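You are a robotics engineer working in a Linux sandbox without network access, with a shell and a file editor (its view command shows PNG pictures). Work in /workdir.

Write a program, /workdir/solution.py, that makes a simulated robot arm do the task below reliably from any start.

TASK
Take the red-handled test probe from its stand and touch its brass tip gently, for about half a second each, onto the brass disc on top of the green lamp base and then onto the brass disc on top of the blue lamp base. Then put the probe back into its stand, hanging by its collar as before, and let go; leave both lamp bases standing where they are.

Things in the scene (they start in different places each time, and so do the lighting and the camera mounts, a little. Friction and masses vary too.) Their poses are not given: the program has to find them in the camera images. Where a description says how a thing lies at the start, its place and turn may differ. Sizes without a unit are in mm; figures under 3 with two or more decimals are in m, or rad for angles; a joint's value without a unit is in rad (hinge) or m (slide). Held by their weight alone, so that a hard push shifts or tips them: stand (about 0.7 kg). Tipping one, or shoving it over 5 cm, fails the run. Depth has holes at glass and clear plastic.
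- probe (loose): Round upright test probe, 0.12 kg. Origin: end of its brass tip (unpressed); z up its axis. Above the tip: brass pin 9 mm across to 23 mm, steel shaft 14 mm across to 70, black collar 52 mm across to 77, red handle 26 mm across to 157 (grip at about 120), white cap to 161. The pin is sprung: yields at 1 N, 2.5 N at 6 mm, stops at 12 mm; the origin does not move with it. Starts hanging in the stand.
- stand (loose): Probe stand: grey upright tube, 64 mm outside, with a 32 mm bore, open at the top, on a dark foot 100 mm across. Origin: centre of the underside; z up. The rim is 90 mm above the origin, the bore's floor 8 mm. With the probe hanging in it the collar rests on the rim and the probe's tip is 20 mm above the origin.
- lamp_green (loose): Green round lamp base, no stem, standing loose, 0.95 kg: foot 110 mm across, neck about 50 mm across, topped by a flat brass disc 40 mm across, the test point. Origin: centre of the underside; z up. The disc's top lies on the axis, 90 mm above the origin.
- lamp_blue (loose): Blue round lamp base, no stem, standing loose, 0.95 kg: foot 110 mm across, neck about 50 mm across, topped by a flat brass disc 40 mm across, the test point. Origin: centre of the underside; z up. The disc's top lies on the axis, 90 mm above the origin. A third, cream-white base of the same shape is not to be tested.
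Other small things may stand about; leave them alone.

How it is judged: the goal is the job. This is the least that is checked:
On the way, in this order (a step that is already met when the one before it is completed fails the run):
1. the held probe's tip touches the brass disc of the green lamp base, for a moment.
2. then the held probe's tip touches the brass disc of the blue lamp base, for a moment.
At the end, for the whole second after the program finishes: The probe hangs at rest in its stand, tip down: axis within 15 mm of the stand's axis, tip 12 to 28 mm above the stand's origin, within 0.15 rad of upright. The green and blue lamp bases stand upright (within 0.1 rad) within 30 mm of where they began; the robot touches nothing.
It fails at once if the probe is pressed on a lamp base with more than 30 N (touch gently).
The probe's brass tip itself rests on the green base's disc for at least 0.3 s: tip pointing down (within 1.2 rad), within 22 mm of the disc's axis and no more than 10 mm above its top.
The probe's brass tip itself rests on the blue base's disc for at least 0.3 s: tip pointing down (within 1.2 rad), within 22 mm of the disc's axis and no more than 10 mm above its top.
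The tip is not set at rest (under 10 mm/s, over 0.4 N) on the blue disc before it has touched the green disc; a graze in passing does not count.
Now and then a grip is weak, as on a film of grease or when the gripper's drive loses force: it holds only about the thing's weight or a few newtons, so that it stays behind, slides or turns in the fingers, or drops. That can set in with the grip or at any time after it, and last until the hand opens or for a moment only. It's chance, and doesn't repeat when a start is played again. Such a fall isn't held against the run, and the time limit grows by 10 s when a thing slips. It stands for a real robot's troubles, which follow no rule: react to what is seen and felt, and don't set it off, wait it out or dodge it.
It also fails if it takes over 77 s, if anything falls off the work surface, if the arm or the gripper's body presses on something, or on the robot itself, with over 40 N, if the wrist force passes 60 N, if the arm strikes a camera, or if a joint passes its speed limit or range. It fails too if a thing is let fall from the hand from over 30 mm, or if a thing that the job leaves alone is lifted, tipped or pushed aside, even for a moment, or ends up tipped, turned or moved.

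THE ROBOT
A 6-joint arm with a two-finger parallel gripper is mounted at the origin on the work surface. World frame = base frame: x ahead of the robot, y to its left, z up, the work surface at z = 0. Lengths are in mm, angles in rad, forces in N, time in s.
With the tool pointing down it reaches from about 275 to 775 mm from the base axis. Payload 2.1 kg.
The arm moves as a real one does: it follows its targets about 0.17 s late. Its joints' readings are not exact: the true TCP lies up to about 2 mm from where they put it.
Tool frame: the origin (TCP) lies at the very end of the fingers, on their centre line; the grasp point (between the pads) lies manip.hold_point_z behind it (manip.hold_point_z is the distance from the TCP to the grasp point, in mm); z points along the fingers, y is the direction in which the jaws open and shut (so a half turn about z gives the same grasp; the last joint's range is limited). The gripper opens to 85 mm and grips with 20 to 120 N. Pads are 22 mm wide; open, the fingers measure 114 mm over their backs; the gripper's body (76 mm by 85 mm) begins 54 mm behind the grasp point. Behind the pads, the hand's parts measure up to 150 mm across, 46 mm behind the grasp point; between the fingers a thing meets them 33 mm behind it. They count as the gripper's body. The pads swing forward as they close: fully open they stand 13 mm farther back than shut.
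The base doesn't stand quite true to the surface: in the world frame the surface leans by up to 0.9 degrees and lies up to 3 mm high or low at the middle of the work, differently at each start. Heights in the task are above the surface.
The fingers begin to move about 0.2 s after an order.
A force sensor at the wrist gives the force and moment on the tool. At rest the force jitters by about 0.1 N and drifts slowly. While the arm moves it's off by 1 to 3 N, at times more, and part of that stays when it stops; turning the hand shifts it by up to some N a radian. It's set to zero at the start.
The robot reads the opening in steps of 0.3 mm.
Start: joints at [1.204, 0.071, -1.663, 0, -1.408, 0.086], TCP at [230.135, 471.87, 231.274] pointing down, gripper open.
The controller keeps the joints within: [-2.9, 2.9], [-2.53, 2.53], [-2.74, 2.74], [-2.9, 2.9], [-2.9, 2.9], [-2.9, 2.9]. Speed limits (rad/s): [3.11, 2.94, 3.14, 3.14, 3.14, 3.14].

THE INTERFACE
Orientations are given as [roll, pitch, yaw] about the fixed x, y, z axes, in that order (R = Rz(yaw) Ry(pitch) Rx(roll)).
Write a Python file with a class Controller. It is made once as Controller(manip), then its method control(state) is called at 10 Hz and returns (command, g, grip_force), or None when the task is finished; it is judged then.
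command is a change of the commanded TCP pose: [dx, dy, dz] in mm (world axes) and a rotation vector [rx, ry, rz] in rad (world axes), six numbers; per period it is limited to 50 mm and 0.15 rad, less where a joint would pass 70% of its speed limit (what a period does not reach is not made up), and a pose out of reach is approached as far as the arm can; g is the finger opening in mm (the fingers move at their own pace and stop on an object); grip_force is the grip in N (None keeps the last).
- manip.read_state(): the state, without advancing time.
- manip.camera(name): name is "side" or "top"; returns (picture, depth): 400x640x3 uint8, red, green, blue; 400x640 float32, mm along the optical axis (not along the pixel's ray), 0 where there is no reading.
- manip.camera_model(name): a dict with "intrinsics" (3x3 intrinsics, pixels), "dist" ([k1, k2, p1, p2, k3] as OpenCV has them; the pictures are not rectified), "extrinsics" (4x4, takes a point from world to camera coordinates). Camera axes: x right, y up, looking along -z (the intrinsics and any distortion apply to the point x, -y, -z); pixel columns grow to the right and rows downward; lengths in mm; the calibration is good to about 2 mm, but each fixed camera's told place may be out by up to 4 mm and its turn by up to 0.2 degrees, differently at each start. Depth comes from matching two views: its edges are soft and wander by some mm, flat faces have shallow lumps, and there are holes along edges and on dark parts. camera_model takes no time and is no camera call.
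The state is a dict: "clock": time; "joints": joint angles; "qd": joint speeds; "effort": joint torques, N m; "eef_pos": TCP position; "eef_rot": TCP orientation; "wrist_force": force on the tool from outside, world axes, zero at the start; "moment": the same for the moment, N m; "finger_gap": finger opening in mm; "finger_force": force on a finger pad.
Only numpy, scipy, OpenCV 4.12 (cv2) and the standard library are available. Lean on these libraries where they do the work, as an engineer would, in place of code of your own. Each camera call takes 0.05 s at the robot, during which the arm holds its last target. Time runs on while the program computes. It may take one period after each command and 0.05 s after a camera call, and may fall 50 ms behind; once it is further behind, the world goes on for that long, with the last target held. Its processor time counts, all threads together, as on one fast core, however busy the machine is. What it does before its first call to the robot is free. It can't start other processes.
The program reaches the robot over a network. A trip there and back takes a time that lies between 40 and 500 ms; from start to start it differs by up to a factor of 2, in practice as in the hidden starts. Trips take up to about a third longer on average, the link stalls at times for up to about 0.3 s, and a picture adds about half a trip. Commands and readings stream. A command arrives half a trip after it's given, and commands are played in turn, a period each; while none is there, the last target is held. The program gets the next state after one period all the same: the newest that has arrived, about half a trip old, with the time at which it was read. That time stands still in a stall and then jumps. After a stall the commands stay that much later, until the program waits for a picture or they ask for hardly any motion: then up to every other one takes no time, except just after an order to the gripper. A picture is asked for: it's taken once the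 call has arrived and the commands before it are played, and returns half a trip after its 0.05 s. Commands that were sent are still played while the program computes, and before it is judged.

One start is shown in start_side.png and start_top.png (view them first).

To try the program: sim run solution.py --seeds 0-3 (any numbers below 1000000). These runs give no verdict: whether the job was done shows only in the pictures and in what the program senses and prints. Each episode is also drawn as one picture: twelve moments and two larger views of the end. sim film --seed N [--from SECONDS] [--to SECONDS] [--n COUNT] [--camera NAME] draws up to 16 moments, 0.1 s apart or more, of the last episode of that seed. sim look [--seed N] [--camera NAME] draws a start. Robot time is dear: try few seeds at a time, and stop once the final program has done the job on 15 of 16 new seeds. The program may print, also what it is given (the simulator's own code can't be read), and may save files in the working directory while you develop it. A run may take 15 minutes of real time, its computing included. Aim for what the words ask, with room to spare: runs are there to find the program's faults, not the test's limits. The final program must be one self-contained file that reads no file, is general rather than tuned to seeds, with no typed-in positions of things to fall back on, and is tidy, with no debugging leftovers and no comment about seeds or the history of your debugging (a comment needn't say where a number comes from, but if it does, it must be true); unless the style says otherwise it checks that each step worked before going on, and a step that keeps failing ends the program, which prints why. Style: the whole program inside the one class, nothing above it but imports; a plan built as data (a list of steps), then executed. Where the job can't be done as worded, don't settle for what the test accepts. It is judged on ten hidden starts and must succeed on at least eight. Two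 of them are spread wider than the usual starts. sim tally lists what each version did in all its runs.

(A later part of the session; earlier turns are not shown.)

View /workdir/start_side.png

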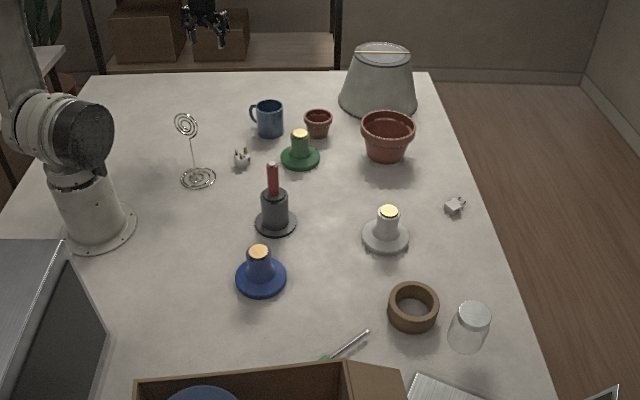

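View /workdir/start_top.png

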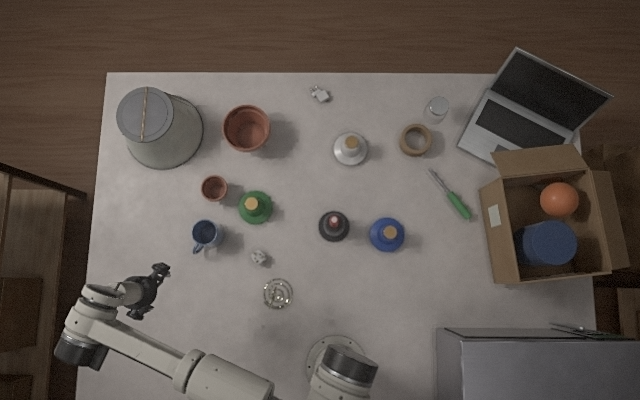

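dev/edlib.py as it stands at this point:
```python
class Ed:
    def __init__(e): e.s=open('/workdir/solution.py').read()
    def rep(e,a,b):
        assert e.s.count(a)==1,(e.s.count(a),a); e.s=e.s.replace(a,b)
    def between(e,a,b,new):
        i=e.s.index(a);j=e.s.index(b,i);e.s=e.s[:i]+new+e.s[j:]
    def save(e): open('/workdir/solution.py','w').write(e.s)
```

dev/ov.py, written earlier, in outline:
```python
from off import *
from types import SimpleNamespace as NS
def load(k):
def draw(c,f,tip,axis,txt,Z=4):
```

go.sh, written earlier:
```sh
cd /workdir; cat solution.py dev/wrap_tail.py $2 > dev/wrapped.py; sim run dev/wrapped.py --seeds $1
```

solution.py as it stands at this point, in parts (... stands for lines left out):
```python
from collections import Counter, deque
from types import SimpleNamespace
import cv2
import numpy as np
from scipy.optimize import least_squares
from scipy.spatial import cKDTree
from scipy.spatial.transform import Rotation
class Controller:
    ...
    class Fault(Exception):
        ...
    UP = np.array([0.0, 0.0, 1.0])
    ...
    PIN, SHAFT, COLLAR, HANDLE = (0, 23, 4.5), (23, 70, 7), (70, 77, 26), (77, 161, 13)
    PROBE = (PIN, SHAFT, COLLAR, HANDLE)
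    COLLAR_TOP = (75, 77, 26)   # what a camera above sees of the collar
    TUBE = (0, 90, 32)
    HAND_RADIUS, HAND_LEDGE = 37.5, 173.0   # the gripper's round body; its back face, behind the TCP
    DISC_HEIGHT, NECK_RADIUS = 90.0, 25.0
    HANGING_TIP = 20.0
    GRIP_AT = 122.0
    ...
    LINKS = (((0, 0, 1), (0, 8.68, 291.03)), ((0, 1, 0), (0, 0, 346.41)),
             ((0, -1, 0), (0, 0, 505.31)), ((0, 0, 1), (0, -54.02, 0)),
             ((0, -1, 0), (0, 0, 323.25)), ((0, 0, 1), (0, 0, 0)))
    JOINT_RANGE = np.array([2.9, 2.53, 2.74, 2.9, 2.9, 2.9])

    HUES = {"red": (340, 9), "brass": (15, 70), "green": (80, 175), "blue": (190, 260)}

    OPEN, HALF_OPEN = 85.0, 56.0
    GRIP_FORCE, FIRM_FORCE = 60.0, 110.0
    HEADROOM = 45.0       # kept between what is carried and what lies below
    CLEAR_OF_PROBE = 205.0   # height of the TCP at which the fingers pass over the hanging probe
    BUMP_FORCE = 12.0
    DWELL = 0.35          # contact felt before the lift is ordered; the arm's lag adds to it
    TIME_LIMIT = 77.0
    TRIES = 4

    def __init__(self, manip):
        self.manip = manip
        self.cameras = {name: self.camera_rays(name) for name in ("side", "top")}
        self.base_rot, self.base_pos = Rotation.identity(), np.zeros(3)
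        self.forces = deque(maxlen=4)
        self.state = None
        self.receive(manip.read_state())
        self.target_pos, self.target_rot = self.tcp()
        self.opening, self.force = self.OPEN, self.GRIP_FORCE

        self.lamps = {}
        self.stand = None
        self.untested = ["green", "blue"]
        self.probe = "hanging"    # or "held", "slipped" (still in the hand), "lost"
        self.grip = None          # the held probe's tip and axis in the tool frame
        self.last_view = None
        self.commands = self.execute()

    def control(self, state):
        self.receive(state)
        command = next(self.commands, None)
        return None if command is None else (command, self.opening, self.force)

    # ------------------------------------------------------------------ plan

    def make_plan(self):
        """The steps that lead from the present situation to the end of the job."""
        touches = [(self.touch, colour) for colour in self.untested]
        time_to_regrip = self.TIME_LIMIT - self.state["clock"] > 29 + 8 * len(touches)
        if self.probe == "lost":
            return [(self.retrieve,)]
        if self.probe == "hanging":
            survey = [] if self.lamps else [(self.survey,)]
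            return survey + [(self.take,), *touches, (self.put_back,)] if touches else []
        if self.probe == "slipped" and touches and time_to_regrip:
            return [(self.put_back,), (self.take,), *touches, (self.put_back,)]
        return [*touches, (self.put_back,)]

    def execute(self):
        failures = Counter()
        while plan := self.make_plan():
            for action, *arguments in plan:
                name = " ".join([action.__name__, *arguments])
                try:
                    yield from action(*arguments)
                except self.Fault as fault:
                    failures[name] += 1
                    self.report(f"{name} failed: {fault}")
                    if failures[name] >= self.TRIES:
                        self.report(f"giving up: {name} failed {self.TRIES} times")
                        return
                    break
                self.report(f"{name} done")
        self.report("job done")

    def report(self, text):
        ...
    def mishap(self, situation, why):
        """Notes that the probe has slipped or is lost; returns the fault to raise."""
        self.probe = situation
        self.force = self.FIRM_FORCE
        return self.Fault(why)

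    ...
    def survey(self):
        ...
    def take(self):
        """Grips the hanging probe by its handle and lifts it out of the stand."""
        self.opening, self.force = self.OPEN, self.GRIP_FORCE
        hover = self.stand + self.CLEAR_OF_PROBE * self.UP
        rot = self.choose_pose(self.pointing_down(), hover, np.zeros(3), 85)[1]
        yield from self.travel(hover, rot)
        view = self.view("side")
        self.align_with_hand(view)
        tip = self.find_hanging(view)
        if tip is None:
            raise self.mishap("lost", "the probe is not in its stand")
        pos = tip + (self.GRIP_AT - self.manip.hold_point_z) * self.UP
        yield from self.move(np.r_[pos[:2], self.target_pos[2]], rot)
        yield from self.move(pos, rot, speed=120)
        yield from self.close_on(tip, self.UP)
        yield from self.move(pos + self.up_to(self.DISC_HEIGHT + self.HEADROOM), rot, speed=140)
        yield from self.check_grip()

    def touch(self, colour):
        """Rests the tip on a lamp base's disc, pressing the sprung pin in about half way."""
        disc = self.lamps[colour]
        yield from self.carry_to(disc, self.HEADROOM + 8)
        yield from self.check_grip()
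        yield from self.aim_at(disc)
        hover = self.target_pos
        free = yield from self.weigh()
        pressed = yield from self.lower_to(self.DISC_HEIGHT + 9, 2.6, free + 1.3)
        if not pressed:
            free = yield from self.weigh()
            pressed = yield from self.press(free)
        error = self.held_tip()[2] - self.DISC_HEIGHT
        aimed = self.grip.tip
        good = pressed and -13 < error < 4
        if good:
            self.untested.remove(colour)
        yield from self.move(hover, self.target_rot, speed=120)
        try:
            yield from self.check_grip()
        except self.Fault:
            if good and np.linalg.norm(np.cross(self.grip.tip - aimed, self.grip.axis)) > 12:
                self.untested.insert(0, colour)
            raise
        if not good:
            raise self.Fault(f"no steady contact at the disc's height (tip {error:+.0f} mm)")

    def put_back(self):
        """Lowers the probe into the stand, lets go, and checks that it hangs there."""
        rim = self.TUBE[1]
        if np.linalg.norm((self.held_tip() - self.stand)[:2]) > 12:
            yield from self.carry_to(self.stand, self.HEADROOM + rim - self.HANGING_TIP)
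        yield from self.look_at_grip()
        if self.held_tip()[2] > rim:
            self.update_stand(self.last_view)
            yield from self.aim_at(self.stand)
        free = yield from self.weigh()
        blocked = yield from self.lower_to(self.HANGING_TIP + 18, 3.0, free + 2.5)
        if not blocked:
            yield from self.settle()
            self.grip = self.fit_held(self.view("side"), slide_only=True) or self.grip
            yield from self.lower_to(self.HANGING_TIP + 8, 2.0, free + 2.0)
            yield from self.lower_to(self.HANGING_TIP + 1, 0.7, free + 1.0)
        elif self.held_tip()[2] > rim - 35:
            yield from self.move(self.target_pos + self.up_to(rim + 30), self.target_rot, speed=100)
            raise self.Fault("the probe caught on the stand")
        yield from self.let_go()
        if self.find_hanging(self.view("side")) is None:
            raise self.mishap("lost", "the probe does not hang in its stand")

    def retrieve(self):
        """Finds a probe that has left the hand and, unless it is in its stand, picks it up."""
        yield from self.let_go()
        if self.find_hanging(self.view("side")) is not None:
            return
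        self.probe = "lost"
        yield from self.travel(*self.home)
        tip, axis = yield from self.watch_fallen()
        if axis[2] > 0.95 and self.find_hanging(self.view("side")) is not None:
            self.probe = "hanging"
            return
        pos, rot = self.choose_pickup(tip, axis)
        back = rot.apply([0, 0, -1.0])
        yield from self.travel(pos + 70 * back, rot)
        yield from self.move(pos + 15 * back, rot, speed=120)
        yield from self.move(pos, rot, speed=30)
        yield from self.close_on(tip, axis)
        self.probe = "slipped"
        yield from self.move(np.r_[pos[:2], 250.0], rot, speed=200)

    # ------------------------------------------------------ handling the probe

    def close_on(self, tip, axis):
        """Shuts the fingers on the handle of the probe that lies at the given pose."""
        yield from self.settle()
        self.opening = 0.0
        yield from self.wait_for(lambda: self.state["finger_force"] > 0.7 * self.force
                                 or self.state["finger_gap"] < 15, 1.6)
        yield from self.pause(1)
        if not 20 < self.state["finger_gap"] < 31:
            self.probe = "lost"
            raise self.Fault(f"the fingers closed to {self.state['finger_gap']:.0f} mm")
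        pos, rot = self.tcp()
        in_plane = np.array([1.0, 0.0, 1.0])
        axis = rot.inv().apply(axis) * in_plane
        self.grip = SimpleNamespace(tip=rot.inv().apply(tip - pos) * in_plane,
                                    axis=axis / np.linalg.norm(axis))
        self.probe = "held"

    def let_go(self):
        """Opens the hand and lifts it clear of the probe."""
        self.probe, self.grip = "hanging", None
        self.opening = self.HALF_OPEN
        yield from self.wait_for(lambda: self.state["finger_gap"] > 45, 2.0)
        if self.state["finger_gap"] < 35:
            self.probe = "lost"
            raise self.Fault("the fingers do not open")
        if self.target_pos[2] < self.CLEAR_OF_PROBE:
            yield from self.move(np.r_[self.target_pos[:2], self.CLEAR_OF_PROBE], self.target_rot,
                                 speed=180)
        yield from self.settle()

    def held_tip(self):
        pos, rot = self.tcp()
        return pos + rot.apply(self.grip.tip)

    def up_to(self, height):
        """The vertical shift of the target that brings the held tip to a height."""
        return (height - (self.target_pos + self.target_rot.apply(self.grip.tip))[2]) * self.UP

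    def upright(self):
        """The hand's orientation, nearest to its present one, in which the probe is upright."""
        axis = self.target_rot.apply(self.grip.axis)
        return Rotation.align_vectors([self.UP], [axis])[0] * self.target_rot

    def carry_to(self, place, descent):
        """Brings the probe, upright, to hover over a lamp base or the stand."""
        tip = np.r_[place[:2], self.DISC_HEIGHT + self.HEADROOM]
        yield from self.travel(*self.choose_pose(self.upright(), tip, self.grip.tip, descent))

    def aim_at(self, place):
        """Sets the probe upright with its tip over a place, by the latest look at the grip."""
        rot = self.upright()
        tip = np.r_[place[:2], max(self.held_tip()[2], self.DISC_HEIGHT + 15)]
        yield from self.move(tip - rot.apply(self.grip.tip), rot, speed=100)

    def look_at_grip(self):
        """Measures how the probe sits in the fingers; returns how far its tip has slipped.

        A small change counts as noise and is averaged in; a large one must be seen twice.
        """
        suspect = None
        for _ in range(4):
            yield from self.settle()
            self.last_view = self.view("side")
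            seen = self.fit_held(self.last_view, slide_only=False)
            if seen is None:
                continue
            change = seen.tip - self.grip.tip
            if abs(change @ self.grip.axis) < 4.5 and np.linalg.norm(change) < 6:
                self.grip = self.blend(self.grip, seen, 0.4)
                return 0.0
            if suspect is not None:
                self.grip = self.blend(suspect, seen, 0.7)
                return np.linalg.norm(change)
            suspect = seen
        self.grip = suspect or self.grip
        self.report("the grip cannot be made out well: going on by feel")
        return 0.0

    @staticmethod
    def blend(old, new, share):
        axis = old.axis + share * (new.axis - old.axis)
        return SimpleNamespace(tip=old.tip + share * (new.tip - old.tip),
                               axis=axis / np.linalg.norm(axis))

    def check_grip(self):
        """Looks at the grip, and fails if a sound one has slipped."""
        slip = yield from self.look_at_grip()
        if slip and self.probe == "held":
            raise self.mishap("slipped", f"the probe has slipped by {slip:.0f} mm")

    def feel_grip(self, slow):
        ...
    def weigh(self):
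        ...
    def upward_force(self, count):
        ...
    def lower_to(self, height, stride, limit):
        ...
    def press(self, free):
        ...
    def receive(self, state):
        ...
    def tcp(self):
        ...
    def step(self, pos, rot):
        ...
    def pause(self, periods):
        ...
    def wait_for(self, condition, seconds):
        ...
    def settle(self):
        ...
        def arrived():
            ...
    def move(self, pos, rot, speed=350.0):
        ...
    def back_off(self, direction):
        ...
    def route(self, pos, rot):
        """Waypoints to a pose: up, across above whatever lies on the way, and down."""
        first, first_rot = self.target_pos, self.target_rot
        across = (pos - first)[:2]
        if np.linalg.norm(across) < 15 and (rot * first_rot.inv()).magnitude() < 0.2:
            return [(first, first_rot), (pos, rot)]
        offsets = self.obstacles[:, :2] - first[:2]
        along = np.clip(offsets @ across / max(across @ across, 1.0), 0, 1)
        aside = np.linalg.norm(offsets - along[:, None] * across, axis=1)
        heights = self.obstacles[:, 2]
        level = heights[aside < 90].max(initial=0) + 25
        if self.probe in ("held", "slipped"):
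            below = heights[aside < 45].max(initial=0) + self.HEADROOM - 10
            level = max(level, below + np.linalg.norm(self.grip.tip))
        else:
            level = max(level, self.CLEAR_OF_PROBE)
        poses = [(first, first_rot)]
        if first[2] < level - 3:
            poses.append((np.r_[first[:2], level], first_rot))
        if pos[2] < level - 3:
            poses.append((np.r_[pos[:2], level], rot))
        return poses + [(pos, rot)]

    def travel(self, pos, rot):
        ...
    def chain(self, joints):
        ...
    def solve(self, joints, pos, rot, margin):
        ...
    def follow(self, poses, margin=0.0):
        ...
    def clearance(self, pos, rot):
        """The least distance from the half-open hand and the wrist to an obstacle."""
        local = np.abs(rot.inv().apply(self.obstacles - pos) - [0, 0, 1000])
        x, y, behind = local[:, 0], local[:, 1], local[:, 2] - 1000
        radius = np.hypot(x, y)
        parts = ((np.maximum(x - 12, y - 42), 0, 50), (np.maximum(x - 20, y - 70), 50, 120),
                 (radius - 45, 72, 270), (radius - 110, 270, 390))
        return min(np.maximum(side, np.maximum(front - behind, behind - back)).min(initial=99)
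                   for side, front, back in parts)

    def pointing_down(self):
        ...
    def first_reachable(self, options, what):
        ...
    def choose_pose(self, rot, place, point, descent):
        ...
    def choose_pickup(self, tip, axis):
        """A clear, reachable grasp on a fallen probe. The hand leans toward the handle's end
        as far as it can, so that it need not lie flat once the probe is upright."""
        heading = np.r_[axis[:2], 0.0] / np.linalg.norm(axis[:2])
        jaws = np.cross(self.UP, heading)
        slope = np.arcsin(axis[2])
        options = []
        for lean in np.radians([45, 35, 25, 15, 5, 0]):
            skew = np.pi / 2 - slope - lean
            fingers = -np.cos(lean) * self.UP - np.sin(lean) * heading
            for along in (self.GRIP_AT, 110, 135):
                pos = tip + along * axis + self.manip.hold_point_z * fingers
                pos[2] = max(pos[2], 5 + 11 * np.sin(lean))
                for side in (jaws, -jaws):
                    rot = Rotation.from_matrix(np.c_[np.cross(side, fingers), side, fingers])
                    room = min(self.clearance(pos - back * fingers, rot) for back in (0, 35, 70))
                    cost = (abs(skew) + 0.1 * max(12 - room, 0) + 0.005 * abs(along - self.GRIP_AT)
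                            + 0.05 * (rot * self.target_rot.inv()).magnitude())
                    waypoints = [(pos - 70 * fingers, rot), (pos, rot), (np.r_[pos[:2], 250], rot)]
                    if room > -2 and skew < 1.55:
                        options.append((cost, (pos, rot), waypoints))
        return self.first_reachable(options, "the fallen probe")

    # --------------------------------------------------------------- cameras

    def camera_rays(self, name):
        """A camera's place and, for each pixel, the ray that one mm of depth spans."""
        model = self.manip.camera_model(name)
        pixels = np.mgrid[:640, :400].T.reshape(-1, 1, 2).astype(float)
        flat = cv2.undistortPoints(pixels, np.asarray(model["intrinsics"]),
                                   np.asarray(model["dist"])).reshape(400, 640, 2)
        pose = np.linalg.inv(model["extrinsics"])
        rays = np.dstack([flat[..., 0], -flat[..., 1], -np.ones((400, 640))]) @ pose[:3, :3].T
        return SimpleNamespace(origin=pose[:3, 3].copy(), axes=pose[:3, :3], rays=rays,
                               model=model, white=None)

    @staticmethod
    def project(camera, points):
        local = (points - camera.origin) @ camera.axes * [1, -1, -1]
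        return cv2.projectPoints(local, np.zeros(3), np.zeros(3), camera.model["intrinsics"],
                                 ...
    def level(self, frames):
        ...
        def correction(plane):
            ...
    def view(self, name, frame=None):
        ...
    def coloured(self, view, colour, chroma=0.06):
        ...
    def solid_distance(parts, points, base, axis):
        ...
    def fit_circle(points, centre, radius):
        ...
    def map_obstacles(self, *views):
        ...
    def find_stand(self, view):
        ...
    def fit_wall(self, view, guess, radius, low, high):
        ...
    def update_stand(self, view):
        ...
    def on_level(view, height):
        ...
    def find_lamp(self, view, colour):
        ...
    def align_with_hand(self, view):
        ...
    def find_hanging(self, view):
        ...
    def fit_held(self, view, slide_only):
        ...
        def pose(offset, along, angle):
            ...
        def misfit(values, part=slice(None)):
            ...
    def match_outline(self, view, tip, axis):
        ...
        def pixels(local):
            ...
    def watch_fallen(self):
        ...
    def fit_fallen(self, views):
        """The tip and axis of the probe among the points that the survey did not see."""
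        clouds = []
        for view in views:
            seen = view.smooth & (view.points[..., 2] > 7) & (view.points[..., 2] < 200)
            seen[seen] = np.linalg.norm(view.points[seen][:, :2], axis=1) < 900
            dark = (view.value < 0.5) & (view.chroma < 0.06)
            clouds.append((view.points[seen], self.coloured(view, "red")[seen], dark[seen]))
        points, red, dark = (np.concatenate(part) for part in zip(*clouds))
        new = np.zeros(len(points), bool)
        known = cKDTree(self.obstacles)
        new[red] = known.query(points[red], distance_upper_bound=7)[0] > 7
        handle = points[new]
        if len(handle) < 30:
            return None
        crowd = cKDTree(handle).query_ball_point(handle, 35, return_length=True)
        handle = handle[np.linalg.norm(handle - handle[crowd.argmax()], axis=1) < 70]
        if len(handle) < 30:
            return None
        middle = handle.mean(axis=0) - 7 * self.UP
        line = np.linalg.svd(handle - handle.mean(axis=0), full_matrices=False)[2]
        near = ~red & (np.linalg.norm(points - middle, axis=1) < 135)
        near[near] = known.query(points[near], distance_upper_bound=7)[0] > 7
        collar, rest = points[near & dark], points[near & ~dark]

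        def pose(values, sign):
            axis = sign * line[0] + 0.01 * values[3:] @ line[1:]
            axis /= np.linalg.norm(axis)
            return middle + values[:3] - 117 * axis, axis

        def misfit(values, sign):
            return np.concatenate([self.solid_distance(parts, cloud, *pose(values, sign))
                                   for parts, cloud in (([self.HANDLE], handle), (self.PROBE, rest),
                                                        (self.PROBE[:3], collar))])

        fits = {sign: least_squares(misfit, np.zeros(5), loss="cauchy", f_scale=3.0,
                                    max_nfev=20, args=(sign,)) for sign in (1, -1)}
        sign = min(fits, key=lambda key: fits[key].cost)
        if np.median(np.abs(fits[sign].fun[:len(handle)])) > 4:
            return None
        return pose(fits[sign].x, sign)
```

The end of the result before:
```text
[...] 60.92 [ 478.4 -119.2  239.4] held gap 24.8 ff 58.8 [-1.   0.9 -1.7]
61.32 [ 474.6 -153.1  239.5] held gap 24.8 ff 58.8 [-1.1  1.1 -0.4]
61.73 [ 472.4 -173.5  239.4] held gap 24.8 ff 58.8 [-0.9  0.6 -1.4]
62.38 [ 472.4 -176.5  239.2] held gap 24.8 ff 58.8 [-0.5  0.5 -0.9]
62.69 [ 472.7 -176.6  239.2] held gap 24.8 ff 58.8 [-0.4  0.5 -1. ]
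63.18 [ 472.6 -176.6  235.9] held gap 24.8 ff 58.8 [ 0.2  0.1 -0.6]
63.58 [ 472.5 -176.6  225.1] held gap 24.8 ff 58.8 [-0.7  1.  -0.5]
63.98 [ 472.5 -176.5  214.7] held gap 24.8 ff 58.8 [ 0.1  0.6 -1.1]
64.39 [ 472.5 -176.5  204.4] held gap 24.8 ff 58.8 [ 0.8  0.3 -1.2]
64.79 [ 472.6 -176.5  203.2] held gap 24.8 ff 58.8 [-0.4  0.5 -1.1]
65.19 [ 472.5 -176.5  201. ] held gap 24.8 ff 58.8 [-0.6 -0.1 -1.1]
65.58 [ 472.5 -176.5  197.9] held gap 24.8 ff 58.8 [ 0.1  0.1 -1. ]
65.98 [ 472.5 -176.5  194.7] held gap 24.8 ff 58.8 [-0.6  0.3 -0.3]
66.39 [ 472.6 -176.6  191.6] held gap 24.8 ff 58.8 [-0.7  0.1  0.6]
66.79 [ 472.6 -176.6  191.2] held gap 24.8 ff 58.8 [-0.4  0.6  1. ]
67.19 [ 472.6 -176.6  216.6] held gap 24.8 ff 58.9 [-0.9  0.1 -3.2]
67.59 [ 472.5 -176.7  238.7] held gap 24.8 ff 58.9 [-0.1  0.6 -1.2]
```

```bash
cd /workdir; cat > dev/ed5.py <<'E'
from edlib import Ed
e=Ed()
e.rep("OPEN, HALF_OPEN = 85.0, 56.0","OPEN, HALF_OPEN = 85.0, 50.0")
e.rep("np.maximum(x - 12, y - 42)","np.maximum(x - 12, y - 39)")
e.rep("TRIES = 4","TRIES = 5")
e.rep('''        self.probe = "hanging"    # or "held", "slipped" (still in the hand), "lost"
        self.grip = None          # the held probe's tip and axis in the tool frame
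''','''        self.probe = "hanging"   # or "lost"; in the hand: "held", "unsound" or "inverted"
        self.grip = None         # the held probe's tip and axis in the tool frame
''')
e.between("    def make_plan(","    def execute(",'''    def make_plan(self):
        """The steps that lead from the present situation to the end of the job."""
        touches = [(self.touch, colour) for colour in self.untested]
        whole_job = [(self.take,), *touches, (self.put_back,)]
        if not self.lamps:
            return [(self.survey,), *whole_job]
        if self.probe == "hanging":
            return whole_job if touches else []
        if self.probe == "lost":
            return [(self.retrieve,)]
        if self.probe == "inverted":
            return [(self.lay_down,), (self.retrieve,)]
        time_to_regrip = self.TIME_LIMIT - self.state["clock"] > 27 + 8 * len(touches)
        if self.probe == "unsound" and touches and time_to_regrip:
            return [(self.put_back,), *whole_job]
        return [*touches, (self.put_back,)]

''')
e.rep('''                        return
                    break
''','''                        return
                    if self.probe == "held" and self.grip.axis[2] > -0.9:
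                        self.probe = "unsound"   # a slanting grip is not worth another try
                    break
''')
e.rep('''        self.probe = situation
        self.force = self.FIRM_FORCE
''','''        self.probe, self.force = situation, self.FIRM_FORCE
        if situation == "lost":
            self.grip = None
''')
e.rep('''        yield from self.move(pos + self.up_to(self.DISC_HEIGHT + self.HEADROOM), rot, speed=140)
        yield from self.check_grip()
''','''        yield from self.lift_to(self.HOVER)
        self.check_slip((yield from self.look_at_grip()))
''')
e.between("    def touch(","    # ------------------------------------------------------ handling the probe",'''    def touch(self, colour):
        """Rests the tip on a lamp base's disc, pressing the sprung pin in about half way."""
        disc = self.lamps[colour]
        yield from self.carry_to(disc, self.DISC_HEIGHT - 8)
        self.check_slip((yield from self.look_at_grip()))
        yield from self.aim_at(disc)
        aimed = self.grip
        free = yield from self.weigh()
        pressed = yield from self.lower_to(self.DISC_HEIGHT + 9, 2.4, free + 1.3)
        if not pressed:
            pressed = yield from self.press((yield from self.weigh()))
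        error = self.held_tip()[2] - self.DISC_HEIGHT
        touched = pressed and -13 < error < 4
        if touched:
            self.untested.remove(colour)
        yield from self.lift_to(self.HOVER)
        slip = yield from self.look_at_grip()
        if touched and np.linalg.norm(np.cross(self.grip.tip - aimed.tip, aimed.axis)) > 12:
            touched = False
            self.untested.insert(0, colour)
        self.check_slip(slip)
        if not touched:
            raise self.Fault(f"no sure contact with the disc (tip {error:+.0f} mm from its top)")

    def put_back(self):
        """Lowers the probe into the stand, lets go, and checks that it hangs there."""
        rim = self.TUBE[1]
        if np.linalg.norm((self.held_tip() - self.stand)[:2]) > 12:
            yield from self.carry_to(self.stand, self.HANGING_TIP)
        yield from self.look_at_grip()
        if self.held_tip()[2] > rim:
            self.update_stand(self.last_view)
            yield from self.aim_at(self.stand)
        free = yield from self.weigh()
        blocked = yield from self.lower_to(self.HANGING_TIP + 18, 3.0, free + 2.0)
        if not blocked:
            yield from self.settle()
            self.grip = self.fit_held(self.view("side"), slide_only=True) or self.grip
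            yield from self.lower_to(self.HANGING_TIP + 7, 2.0, free + 2.0)
            yield from self.lower_to(self.HANGING_TIP + 1, 0.7, free + 1.0)
        else:
            self.grip = self.fit_held(self.view("side"), slide_only=True) or self.grip
            if self.held_tip()[2] > self.HANGING_TIP + 20:
                yield from self.lift_to(self.HOVER)
                raise self.Fault("the probe caught on the stand")
        yield from self.let_go("hanging")
        if self.find_hanging(self.view("side")) is None:
            raise self.mishap("lost", "the probe does not hang in its stand")

    def retrieve(self):
        """Finds a probe that has left the hand and, unless it is in its stand, picks it up."""
        yield from self.let_go("lost")
        self.opening = self.HALF_OPEN
        if self.find_hanging(self.view("side")) is None:
            yield from self.travel(*self.home)
        if self.find_hanging(self.view("side")) is not None:
            self.probe = "hanging"
            return
        tip, axis = yield from self.watch_fallen()
        pos, rot = self.choose_pickup(tip, axis)
        back = rot.apply([0, 0, -1.0])
        free = pos + self.choose_escape(tip, axis, pos, rot)
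        yield from self.travel(pos + 70 * back, rot)
        yield from self.move(pos + 12 * back, rot, speed=120)
        yield from self.move(pos, rot, speed=30)
        yield from self.close_on(tip, axis)
        self.probe = "unsound" if self.grip.axis[2] < 0 else "inverted"
        yield from self.move(free, rot, speed=100)
        yield from self.move(np.r_[free[:2], max(free[2], 240.0)], rot, speed=220)
        if self.probe == "unsound":
            yield from self.carry_to(self.stand, self.HANGING_TIP)
            yield from self.look_at_grip()
            self.probe = "held"

    def lay_down(self):
        """Lays a probe that could only be gripped from the tip's side on a free spot."""
        spots = np.mgrid[380:661:20, -320:321:20].reshape(2, -1).T
        room = cKDTree(self.obstacles[:, :2]).query(spots)[0]
        way = np.linalg.norm(spots - self.target_pos[:2], axis=1)
        spot = spots[np.argmax(np.minimum(room, 125) - 0.02 * way)]
        axis = self.target_rot.apply(self.grip.axis)
        lying = np.r_[axis[:2] / np.linalg.norm(axis[:2]), -0.15]
        rot = Rotation.align_vectors([lying], [axis])[0] * self.target_rot
        collar = self.grip.tip + self.COLLAR[1] * self.grip.axis
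        pos, rot = self.choose_pose(rot, np.r_[spot, self.COLLAR[2] + 24], collar, 20)
        yield from self.travel(pos, rot)
        yield from self.move(np.r_[pos[:2], max(pos[2] - 20, 14.0)], rot, speed=30)
        yield from self.settle()
        yield from self.let_go("lost")

''')
e.between("    def let_go(","        if self.target_pos[2] < self.CLEAR_OF_PROBE",'''    def let_go(self, situation):
        """Opens the hand and lifts it clear of the probe."""
        self.probe, self.grip = "lost", None
        self.opening = np.clip(self.state["finger_gap"] + 15, self.HALF_OPEN, self.OPEN)
        yield from self.wait_for(lambda: self.state["finger_gap"] > self.opening - 6, 2.0)
        if self.state["finger_gap"] < self.opening - 12:
            raise self.Fault("the fingers do not open")
        self.probe = situation
''')
e.rep('''    def upright(self):''','''    def lift_to(self, height):
        yield from self.move(self.target_pos + self.up_to(height), self.target_rot, speed=140)

    def upright(self):''')
e.between("    def carry_to(","    def look_at_grip(",'''    def carry_to(self, place, lowest):
        """Brings the probe, upright, over a place where its tip is to go down to a height."""
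        tip = place + self.HOVER * self.UP
        yield from self.travel(*self.choose_pose(self.upright(), tip, self.grip.tip,
                                                 self.HOVER - lowest))

    def aim_at(self, place):
        """Sets the probe upright with its tip close over a place, by the latest look at it."""
        rot = self.upright()
        tip = place + (self.DISC_HEIGHT + 22) * self.UP
        yield from self.move(tip - rot.apply(self.grip.tip), rot, speed=70)

''')
e.between("    def check_grip(","    def weigh",'''    def check_slip(self, slip):
        if slip and self.probe == "held":
            raise self.mishap("unsound", f"the probe has slipped by {slip:.0f} mm")

    def feel_grip(self, slow):
        """Fails if the fingers are empty. If they lose their force, squeezes harder, and fails
        as soon as the hand can stop without a jolt."""
        if self.grip is None:
            return
        if self.state["finger_gap"] < 15:
            raise self.mishap("lost", "the probe has left the fingers")
        if self.state["finger_force"] < 0.3 * self.GRIP_FORCE:
            self.force = self.FIRM_FORCE
            if self.probe == "held" and slow:
                raise self.mishap("unsound", "the fingers have lost their force")

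''')
e.rep('        if self.probe in ("held", "slipped"):\n            below','        if self.grip is not None:\n            below')
e.rep("below = heights[aside < 45].max(initial=0) + self.HEADROOM - 10","below = heights[aside < 45].max(initial=0) + 35")
e.rep("    HEADROOM = 45.0       # kept between what is carried and what lies below\n","    HOVER = 135.0            # height of the carried tip over a lamp base or the stand\n")
e.rep("    DWELL = 0.35          # contact","    DWELL = 0.35             # contact")
e.rep("np.radians([45, 35, 25, 15, 5, 0])","np.radians([45, 35, 25, 15, 5, -5, -20, -35, -50])")
e.rep("for along in (self.GRIP_AT, 110, 135):","for along in (self.GRIP_AT, 104, 140):")
e.between("                pos[2] = max(pos[2], 5","        return self.first_reachable(options, \"the fallen probe\")",'''                pos[2] = max(pos[2], 5 + 11 * abs(np.sin(lean)))
                rots = [Rotation.from_matrix(np.c_[np.cross(side, fingers), side, fingers])
                        for side in (jaws, -jaws)]
                room = min(self.clearance(pos - back * fingers, rots[0]) for back in (0, 35, 70))
                cost = (abs(skew) + (skew > np.pi / 2) + 0.1 * max(12 - room, 0)
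                        + 0.005 * abs(along - self.GRIP_AT))
                for rot in rots if room > -2 else ():
                    turn = (rot * self.target_rot.inv()).magnitude()
                    waypoints = [(pos - 70 * fingers, rot), (pos, rot), (np.r_[pos[:2], 240], rot)]
                    options.append((cost + 0.05 * turn, (pos, rot), waypoints))
''')
e.rep('''        return self.first_reachable(options, "the fallen probe")
''','''        return self.first_reachable(options, "the fallen probe")

    def choose_escape(self, tip, axis, pos, rot):
        """A first shift for a fallen probe after which it can be lifted past its neighbours."""
        body = tip + np.outer([0, 20, 40, 60, 74, 100, 130, 155], axis)
        radii = np.array([5, 7, 7, 7, 26, 13, 13, 13])
        aside = np.cross(self.UP, axis)
        shifts = [0 * axis, 25 * aside, -25 * aside, 40 * axis, 80 * axis, -30 * axis]
        tree = cKDTree(self.obstacles)

        def cost(shift):
            path = np.vstack([np.outer([0.3, 0.6, 1], shift),
                              shift + np.outer(np.arange(12, 121, 12), self.UP)])
            gaps = tree.query(body + path[:, None])[0] - radii
            return (np.maximum(6 - gaps, 0).sum() + 0.1 * np.linalg.norm(shift)
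                    + 10 * max(3 - self.clearance(pos + shift, rot), 0))

        return min((np.r_[shift[:2], max(shift[2], 0) + 6] for shift in shifts), key=cost)
''')
e.rep("axis=1) < 900","axis=1) < 950")
e.rep('''            self.probe = "lost"
            raise self.Fault(f"the fingers closed to {self.state['finger_gap']:.0f} mm")''','''            raise self.mishap("lost", f"the fingers closed to {self.state['finger_gap']:.0f} mm")''')
e.save()
E
python3 dev/ed5.py; grep -n '"slipped"\|HEADROOM\|check_grip' solution.py
cat > dev/t8.py <<'E'
from ov import *
for k in map(int,sys.argv[1:]):
    c,log,fr=load(k)
    i=[j for j,x in enumerate(fr) if x[0]=='top'][1]
    c.state=fr[i][2];c.base_pos=fr[i][3];c.target_pos,c.target_rot=c.tcp();c.probe='lost'
    tip,ax=c.fit_fallen([c.view('side',fr[i-1][1]),c.view('top',fr[i][1])]);t=time.process_time()
    p,r=c.choose_pickup(tip,ax);print(k,p,np.degrees(np.arccos(-r.apply([0,0,1.])@ax)),c.choose_escape(tip,ax,p,r),time.process_time()-t)
E
python3 dev/t8.py 7 8 9 10 11 12
```

```text
7 [ 338.5 -105.8    9.6] 73.62082562842954 [24.  -5.9  6. ] 0.22092497999999994
8 [472.4  67.5   7.8] 82.43684955096514 [ 0. -0.  6.] 0.2240689709999999
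9 [828.6   0.    8.8] 118.63835424517119 [0. 0. 6.] 0.5319501670000002
10 [658.   48.1   9.5] 68.60362510272391 [-12.3  27.2   6. ] 0.20368285499999939
11 [513.5  59.7   7.8] 83.16382509270099 [24.6  2.3  6. ] 0.2371087559999996
12 [ 343.  -102.     7.8] 84.79973727053982 [  5.3 -78.7   6. ] 0.24765126800000026
```

```bash
cd /workdir; sh dev/go.sh 10,12,14,15 dev/drop.py; sim tally | tail -2
```

```text
seed 10: stopped at 77.00 s: out of time (77.0 s, 1.3 s of it while the program computed)
  peaks (forces smoothed over 0.04 s; joint_speed as a share of its limit): {'wrist_N': 11.05, 'joint_speed': 0.35}
  printed:
      0.1 s  survey done
         hand [-0.8  5.3 -0.4]
         hanging [503.9 -48.5  20. ] [503.8 -48.6   0. ]
         grip [ -0.3  -0.  103.7] 0.0 -> (array([ -0.2,   0. , 102.1]), '-0.1') 
      8.0 s  take done
       DROP 9.325
      9.7 s  touch green failed: the fingers have lost their force
     10.3 s  put_back failed: the probe has left the fingers
         hanging None [504.3 -48.8   0. ]
         hanging None [504.7 -48.6   0. ]
         fallen (array([725.9, -20.9,  33.9]), array([ 97.5,  17.8, -13.5]))
         fallen (array([726.4, -21.5,  33.4]), array([ 97.5,  17.6, -13.5]))
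     25.0 s  retrieve done
     31.5 s  lay_down done
         hanging None [503.5 -47.9   0. ]
         hanging None [503.8 -48.9   0. ]
         fallen (array([548.9, 148.3,  33.5]), array([ 93.7, -32.3, -13.6]))
         fallen (array([548.8, 151.9,  33.4]), array([ 92.4, -35.7, -13.6]))
         grip [-96.2   0.   19.2] 54.8 -> (array([-97.1,   0. ,  16.2]), '54.9') 
     48.8 s  retrieve done
         grip [-96.6   0.   18. ] 54.8 -> (array([-98.6,   0. ,  14.6]), '55.5') 
         press True 2.0 N [685.1 -25.5  85.8]
         grip [-97.4   0.   16.6] 55.1 -> (array([-97.9,   0. ,  14.3]), '55.5') 
     59.0 s  touch green done
         grip [-97.6   0.   15.7] 55.3 -> (array([-98.3,   0. ,  14.8]), '54.9') 
         press True 1.9 N [ 403.6 -246.    87.3]
         grip [-97.9   0.   15.3] 55.1 -> (array([-98.5,   0. ,  14.4]), '55.1') 
     68.8 s  touch blue done
         grip [-98.1   0.   15. ] 55.1 -> (array([-96.9,   0. ,  15.1]), '55.0') 
         grip [-97.6   0.   15. ] 55.1 -> (array([-98.9,   0. ,  15.4]), '55.1') slide
    saved 16
seed 12: ran (56.02 s, 0.88 s of it while the program computed)
  peaks (forces smoothed over 0.04 s; joint_speed as a share of its limit): {'wrist_N': 13.63, 'joint_speed': 0.48}
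  printed:
      0.1 s  survey done
         hand [-3.9  2.  -1.2]
         hanging [506.5 137.4  20. ] [505.9 136.9   0. ]
         grip [ -0.4   0.  103.7] 0.1 -> (array([ -1. ,   0. , 104.2]), '1.1') 
      7.5 s  take done
         grip [ -0.6   0.  103.9] 0.5 -> (array([ -1.6,   0. , 105.4]), '0.6') 
         press True 2.3 N [448.4 360.1  85. ]
         grip [ -1.    0.  104.5] 0.5 -> (array([ -1.8,   0. , 105.6]), '0.2') 
     15.0 s  touch green done
       DROP 16.825
     17.6 s  touch blue failed: the fingers have lost their force
     18.0 s  put_back failed: the probe has left the fingers
         hanging None [505.9 136.9   0. ]
         hanging None [506.8 137.5   0. ]
         fallen (array([340.3,   6.8,  37.9]), array([ -0.2, -98.4, -17.6]))
         fallen (array([339.9,   6.5,  38.5]), array([ -0.8, -98.4, -17.9]))
         grip [113.6  -0.   21.6] -55.4 -> (array([116. ,   0. ,  22.6]), '-55.1') 
     35.4 s  retrieve done
         grip [114.6   0.   22. ] -55.3 -> (array([115.4,   0. ,  22.9]), '-55.3') 
         press True 1.5 N [ 473.  -176.5   87.3]
         grip [114.9   0.   22.4] -55.3 -> (array([114.8,   0. ,  23.3]), '-55.1') 
     44.2 s  touch blue done
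         grip [114.8   0.   22.8] -55.2 -> (array([115.9,   0. ,  26.9]), '-54.8') 
         grip [115.3   0.   24.4] -55.0 -> (array([117.8,   0. ,  25.1]), '-55.0') slide
         hanging [505.4 138.4  20. ] [505.1 138.    0. ]
     54.3 s  put_back done
     54.3 s  job done
    saved 14
seed 14: ran (73.98 s, 1.37 s of it while the program computed)
  peaks (forces smoothed over 0.04 s; joint_speed as a share of its limit): {'wrist_N': 10.67, 'joint_speed': 0.36}
  printed:
      0.1 s  survey done
         hand [-0.4  1.3  1.8]
         hanging [ 475.8 -123.4   20. ] [ 474.7 -123.2    0. ]
         grip [ -0.2  -0.  103.7] 0.0 -> (array([ -0.6,   0. , 104.5]), '-0.0') 
      8.1 s  take done
       DROP 9.4333
      9.8 s  touch green failed: the fingers have lost their force
     10.4 s  put_back failed: the probe has left the fingers
         hanging None [ 474.4 -123.3    0. ]
         hanging None [ 474.3 -123.6    0. ]
         fallen (array([702.5,   2.2,  34.7]), array([ 97.3,  17.9, -14.5]))
         fallen (array([703.3,   3. ,  34.5]), array([ 97.3,  17.8, -14.6]))
     24.7 s  retrieve done
     31.4 s  lay_down done
         hanging None [ 475.  -123.5    0. ]
         hanging None [ 475.5 -123.     0. ]
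         fallen (array([387.8,  27.6,  33.2]), array([ 97.4,  18.6, -12.9]))
         fallen (array([387.1,  25.4,  32.7]), array([ 96.9,  20.9, -13. ]))
         grip [-90.    0.   62.4] 45.5 -> (array([-95.5,   0. ,  57.4]), '46.5') 
         grip [-90.    0.   62.4] 45.5 -> (array([-96. ,   0. ,  56.9]), '46.9') 
     47.4 s  retrieve done
         grip [-95.8   0.   57. ] 46.8 -> (array([-95.9,   0. ,  55.4]), '47.9') 
         press True 1.8 N [676.1 -37.1  86.5]
         grip [-95.9   0.   56.4] 47.2 -> (array([-96.3,   0. ,  55. ]), '48.1') 
     55.0 s  touch green done
         grip [-96.    0.   55.8] 47.6 -> (array([-94.9,   0. ,  56.6]), '46.4') 
         press True 1.8 N [ 405.2 -346.3   86.5]
         grip [-95.6   0.   56.1] 47.1 -> (array([-95.4,   0. ,  56. ]), '47.4') 
     62.6 s  touch blue done
         grip [-95.5   0.   56.1] 47.2 -> (array([-95.8,   0. ,  57.6]), '46.6') 
         grip [-95.6   0.   56.7] 47.0 -> (array([-95.9,   0. ,  56.9]), '47.0') slide
         hanging [ 472.8 -122.3   20. ] [ 474.1 -123.7    0. ]
     72.4 s  put_back done
     72.4 s  job done
    saved 17
seed 15: stopped at 41.92 s: the program stopped with an error, or used up its computing time (41.92 s, 0.28 s of it while the program computed)
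  peaks (forces smoothed over 0.04 s; joint_speed as a share of its limit): {'wrist_N': 10.21, 'joint_speed': 0.25}
  printed:
    Traceback (most recent call last):
      File "/workdir/dev/wrapped.py", line 1015, in control
        pickle.dump((s.log,s.rec.frames,{n:s.manip.camera_model(n) for n in('side','top')}),open('/workdir/data/r%03d.pkl'%k,'wb')); print('saved',k)
        ~~~~~~~~~~~^^^^^^^^^^^^^^^^^^^^^^^^^^^^^^^^^^^^^^^^^^^^^^^^^^^^^^^^^^^^^^^^^^^^^^^^^^^^^^^^^^^^^^^^^^^^^^^^^^^^^^^^^^^^^^^^
    OSError: [Errno 27] File too large
      0.1 s  survey done
         hand [0.  3.8 0.3]
         hanging [566.1 -69.6  20. ] [565.7 -69.8   0. ]
         grip [ -0.3   0.  103.6] 0.0 -> (array([ -0.5,   0. , 102.8]), '-0.2') 
      8.3 s  take done
       DROP 9.4417
      9.8 s  touch green failed: the fingers have lost their force
     10.4 s  put_back failed: the probe has left the fingers
         hanging None [564.4 -69.8   0. ]
         hanging None [565.5 -69.6   0. ]
         fallen None
         fallen None
         fallen None
         fallen None
         fallen None
         fallen None
         fallen None
         fallen None
     19.1 s  retrieve failed: the fallen probe is not in sight
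         hanging None [565.3 -70.1   0. ]
         hanging None [566.  -70.4   0. ]
         fallen None
         fallen None
         fallen None
         fallen None
         fallen None
         fallen None
         fallen None
         fallen None
     24.7 s  retrieve failed: the fallen probe is not in sight
         hanging None [564.9 -69.9   0. ]
         hanging None [565.4 -70.6   0. ]
         fallen None
         fallen None
         fallen None
         fallen None
         fallen None
         fallen None
         fallen None
         fallen None
     30.5 s  retrieve failed: the fallen probe is not in sight
         hanging None [565.9 -70.1   0. ]
         hanging None [565.1 -70.1   0. ]
         fallen None
         fallen None
         fallen None
         fallen None
         fallen None
         fallen None
         fallen None
         fallen None
     36.2 s  retrieve failed: the fallen probe is not in sight
         hanging None [565.6 -69.8   0. ]
         hanging None [565.  -69.7   0. ]
         fallen None
         fallen None
         fallen None
         fallen None
         fallen None
         fallen None
         fallen None
         fallen None
     41.9 s  retrieve failed: the fallen probe is not in sight
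     41.9 s  giving up: retrieve failed 5 times
seed 10 drawn, picture: /workdir/pics/film_54_10.png
seed 12 drawn, picture: /workdir/pics/film_54_12.png
seed 14 drawn, picture: /workdir/pics/film_54_14.png
seed 15 drawn, picture: /workdir/pics/film_54_15.png
4 run
version 9, dev/wrapped.py: 4 runs, on seeds 10,12,14-15; peak wrist force 14 N, highest fall 321 mm, largest shift of a thing to be left alone 7 mm
The program as it stands hasn't run.
```

View /workdir/pics/film_54_15.png

View /workdir/pics/film_54_10.png

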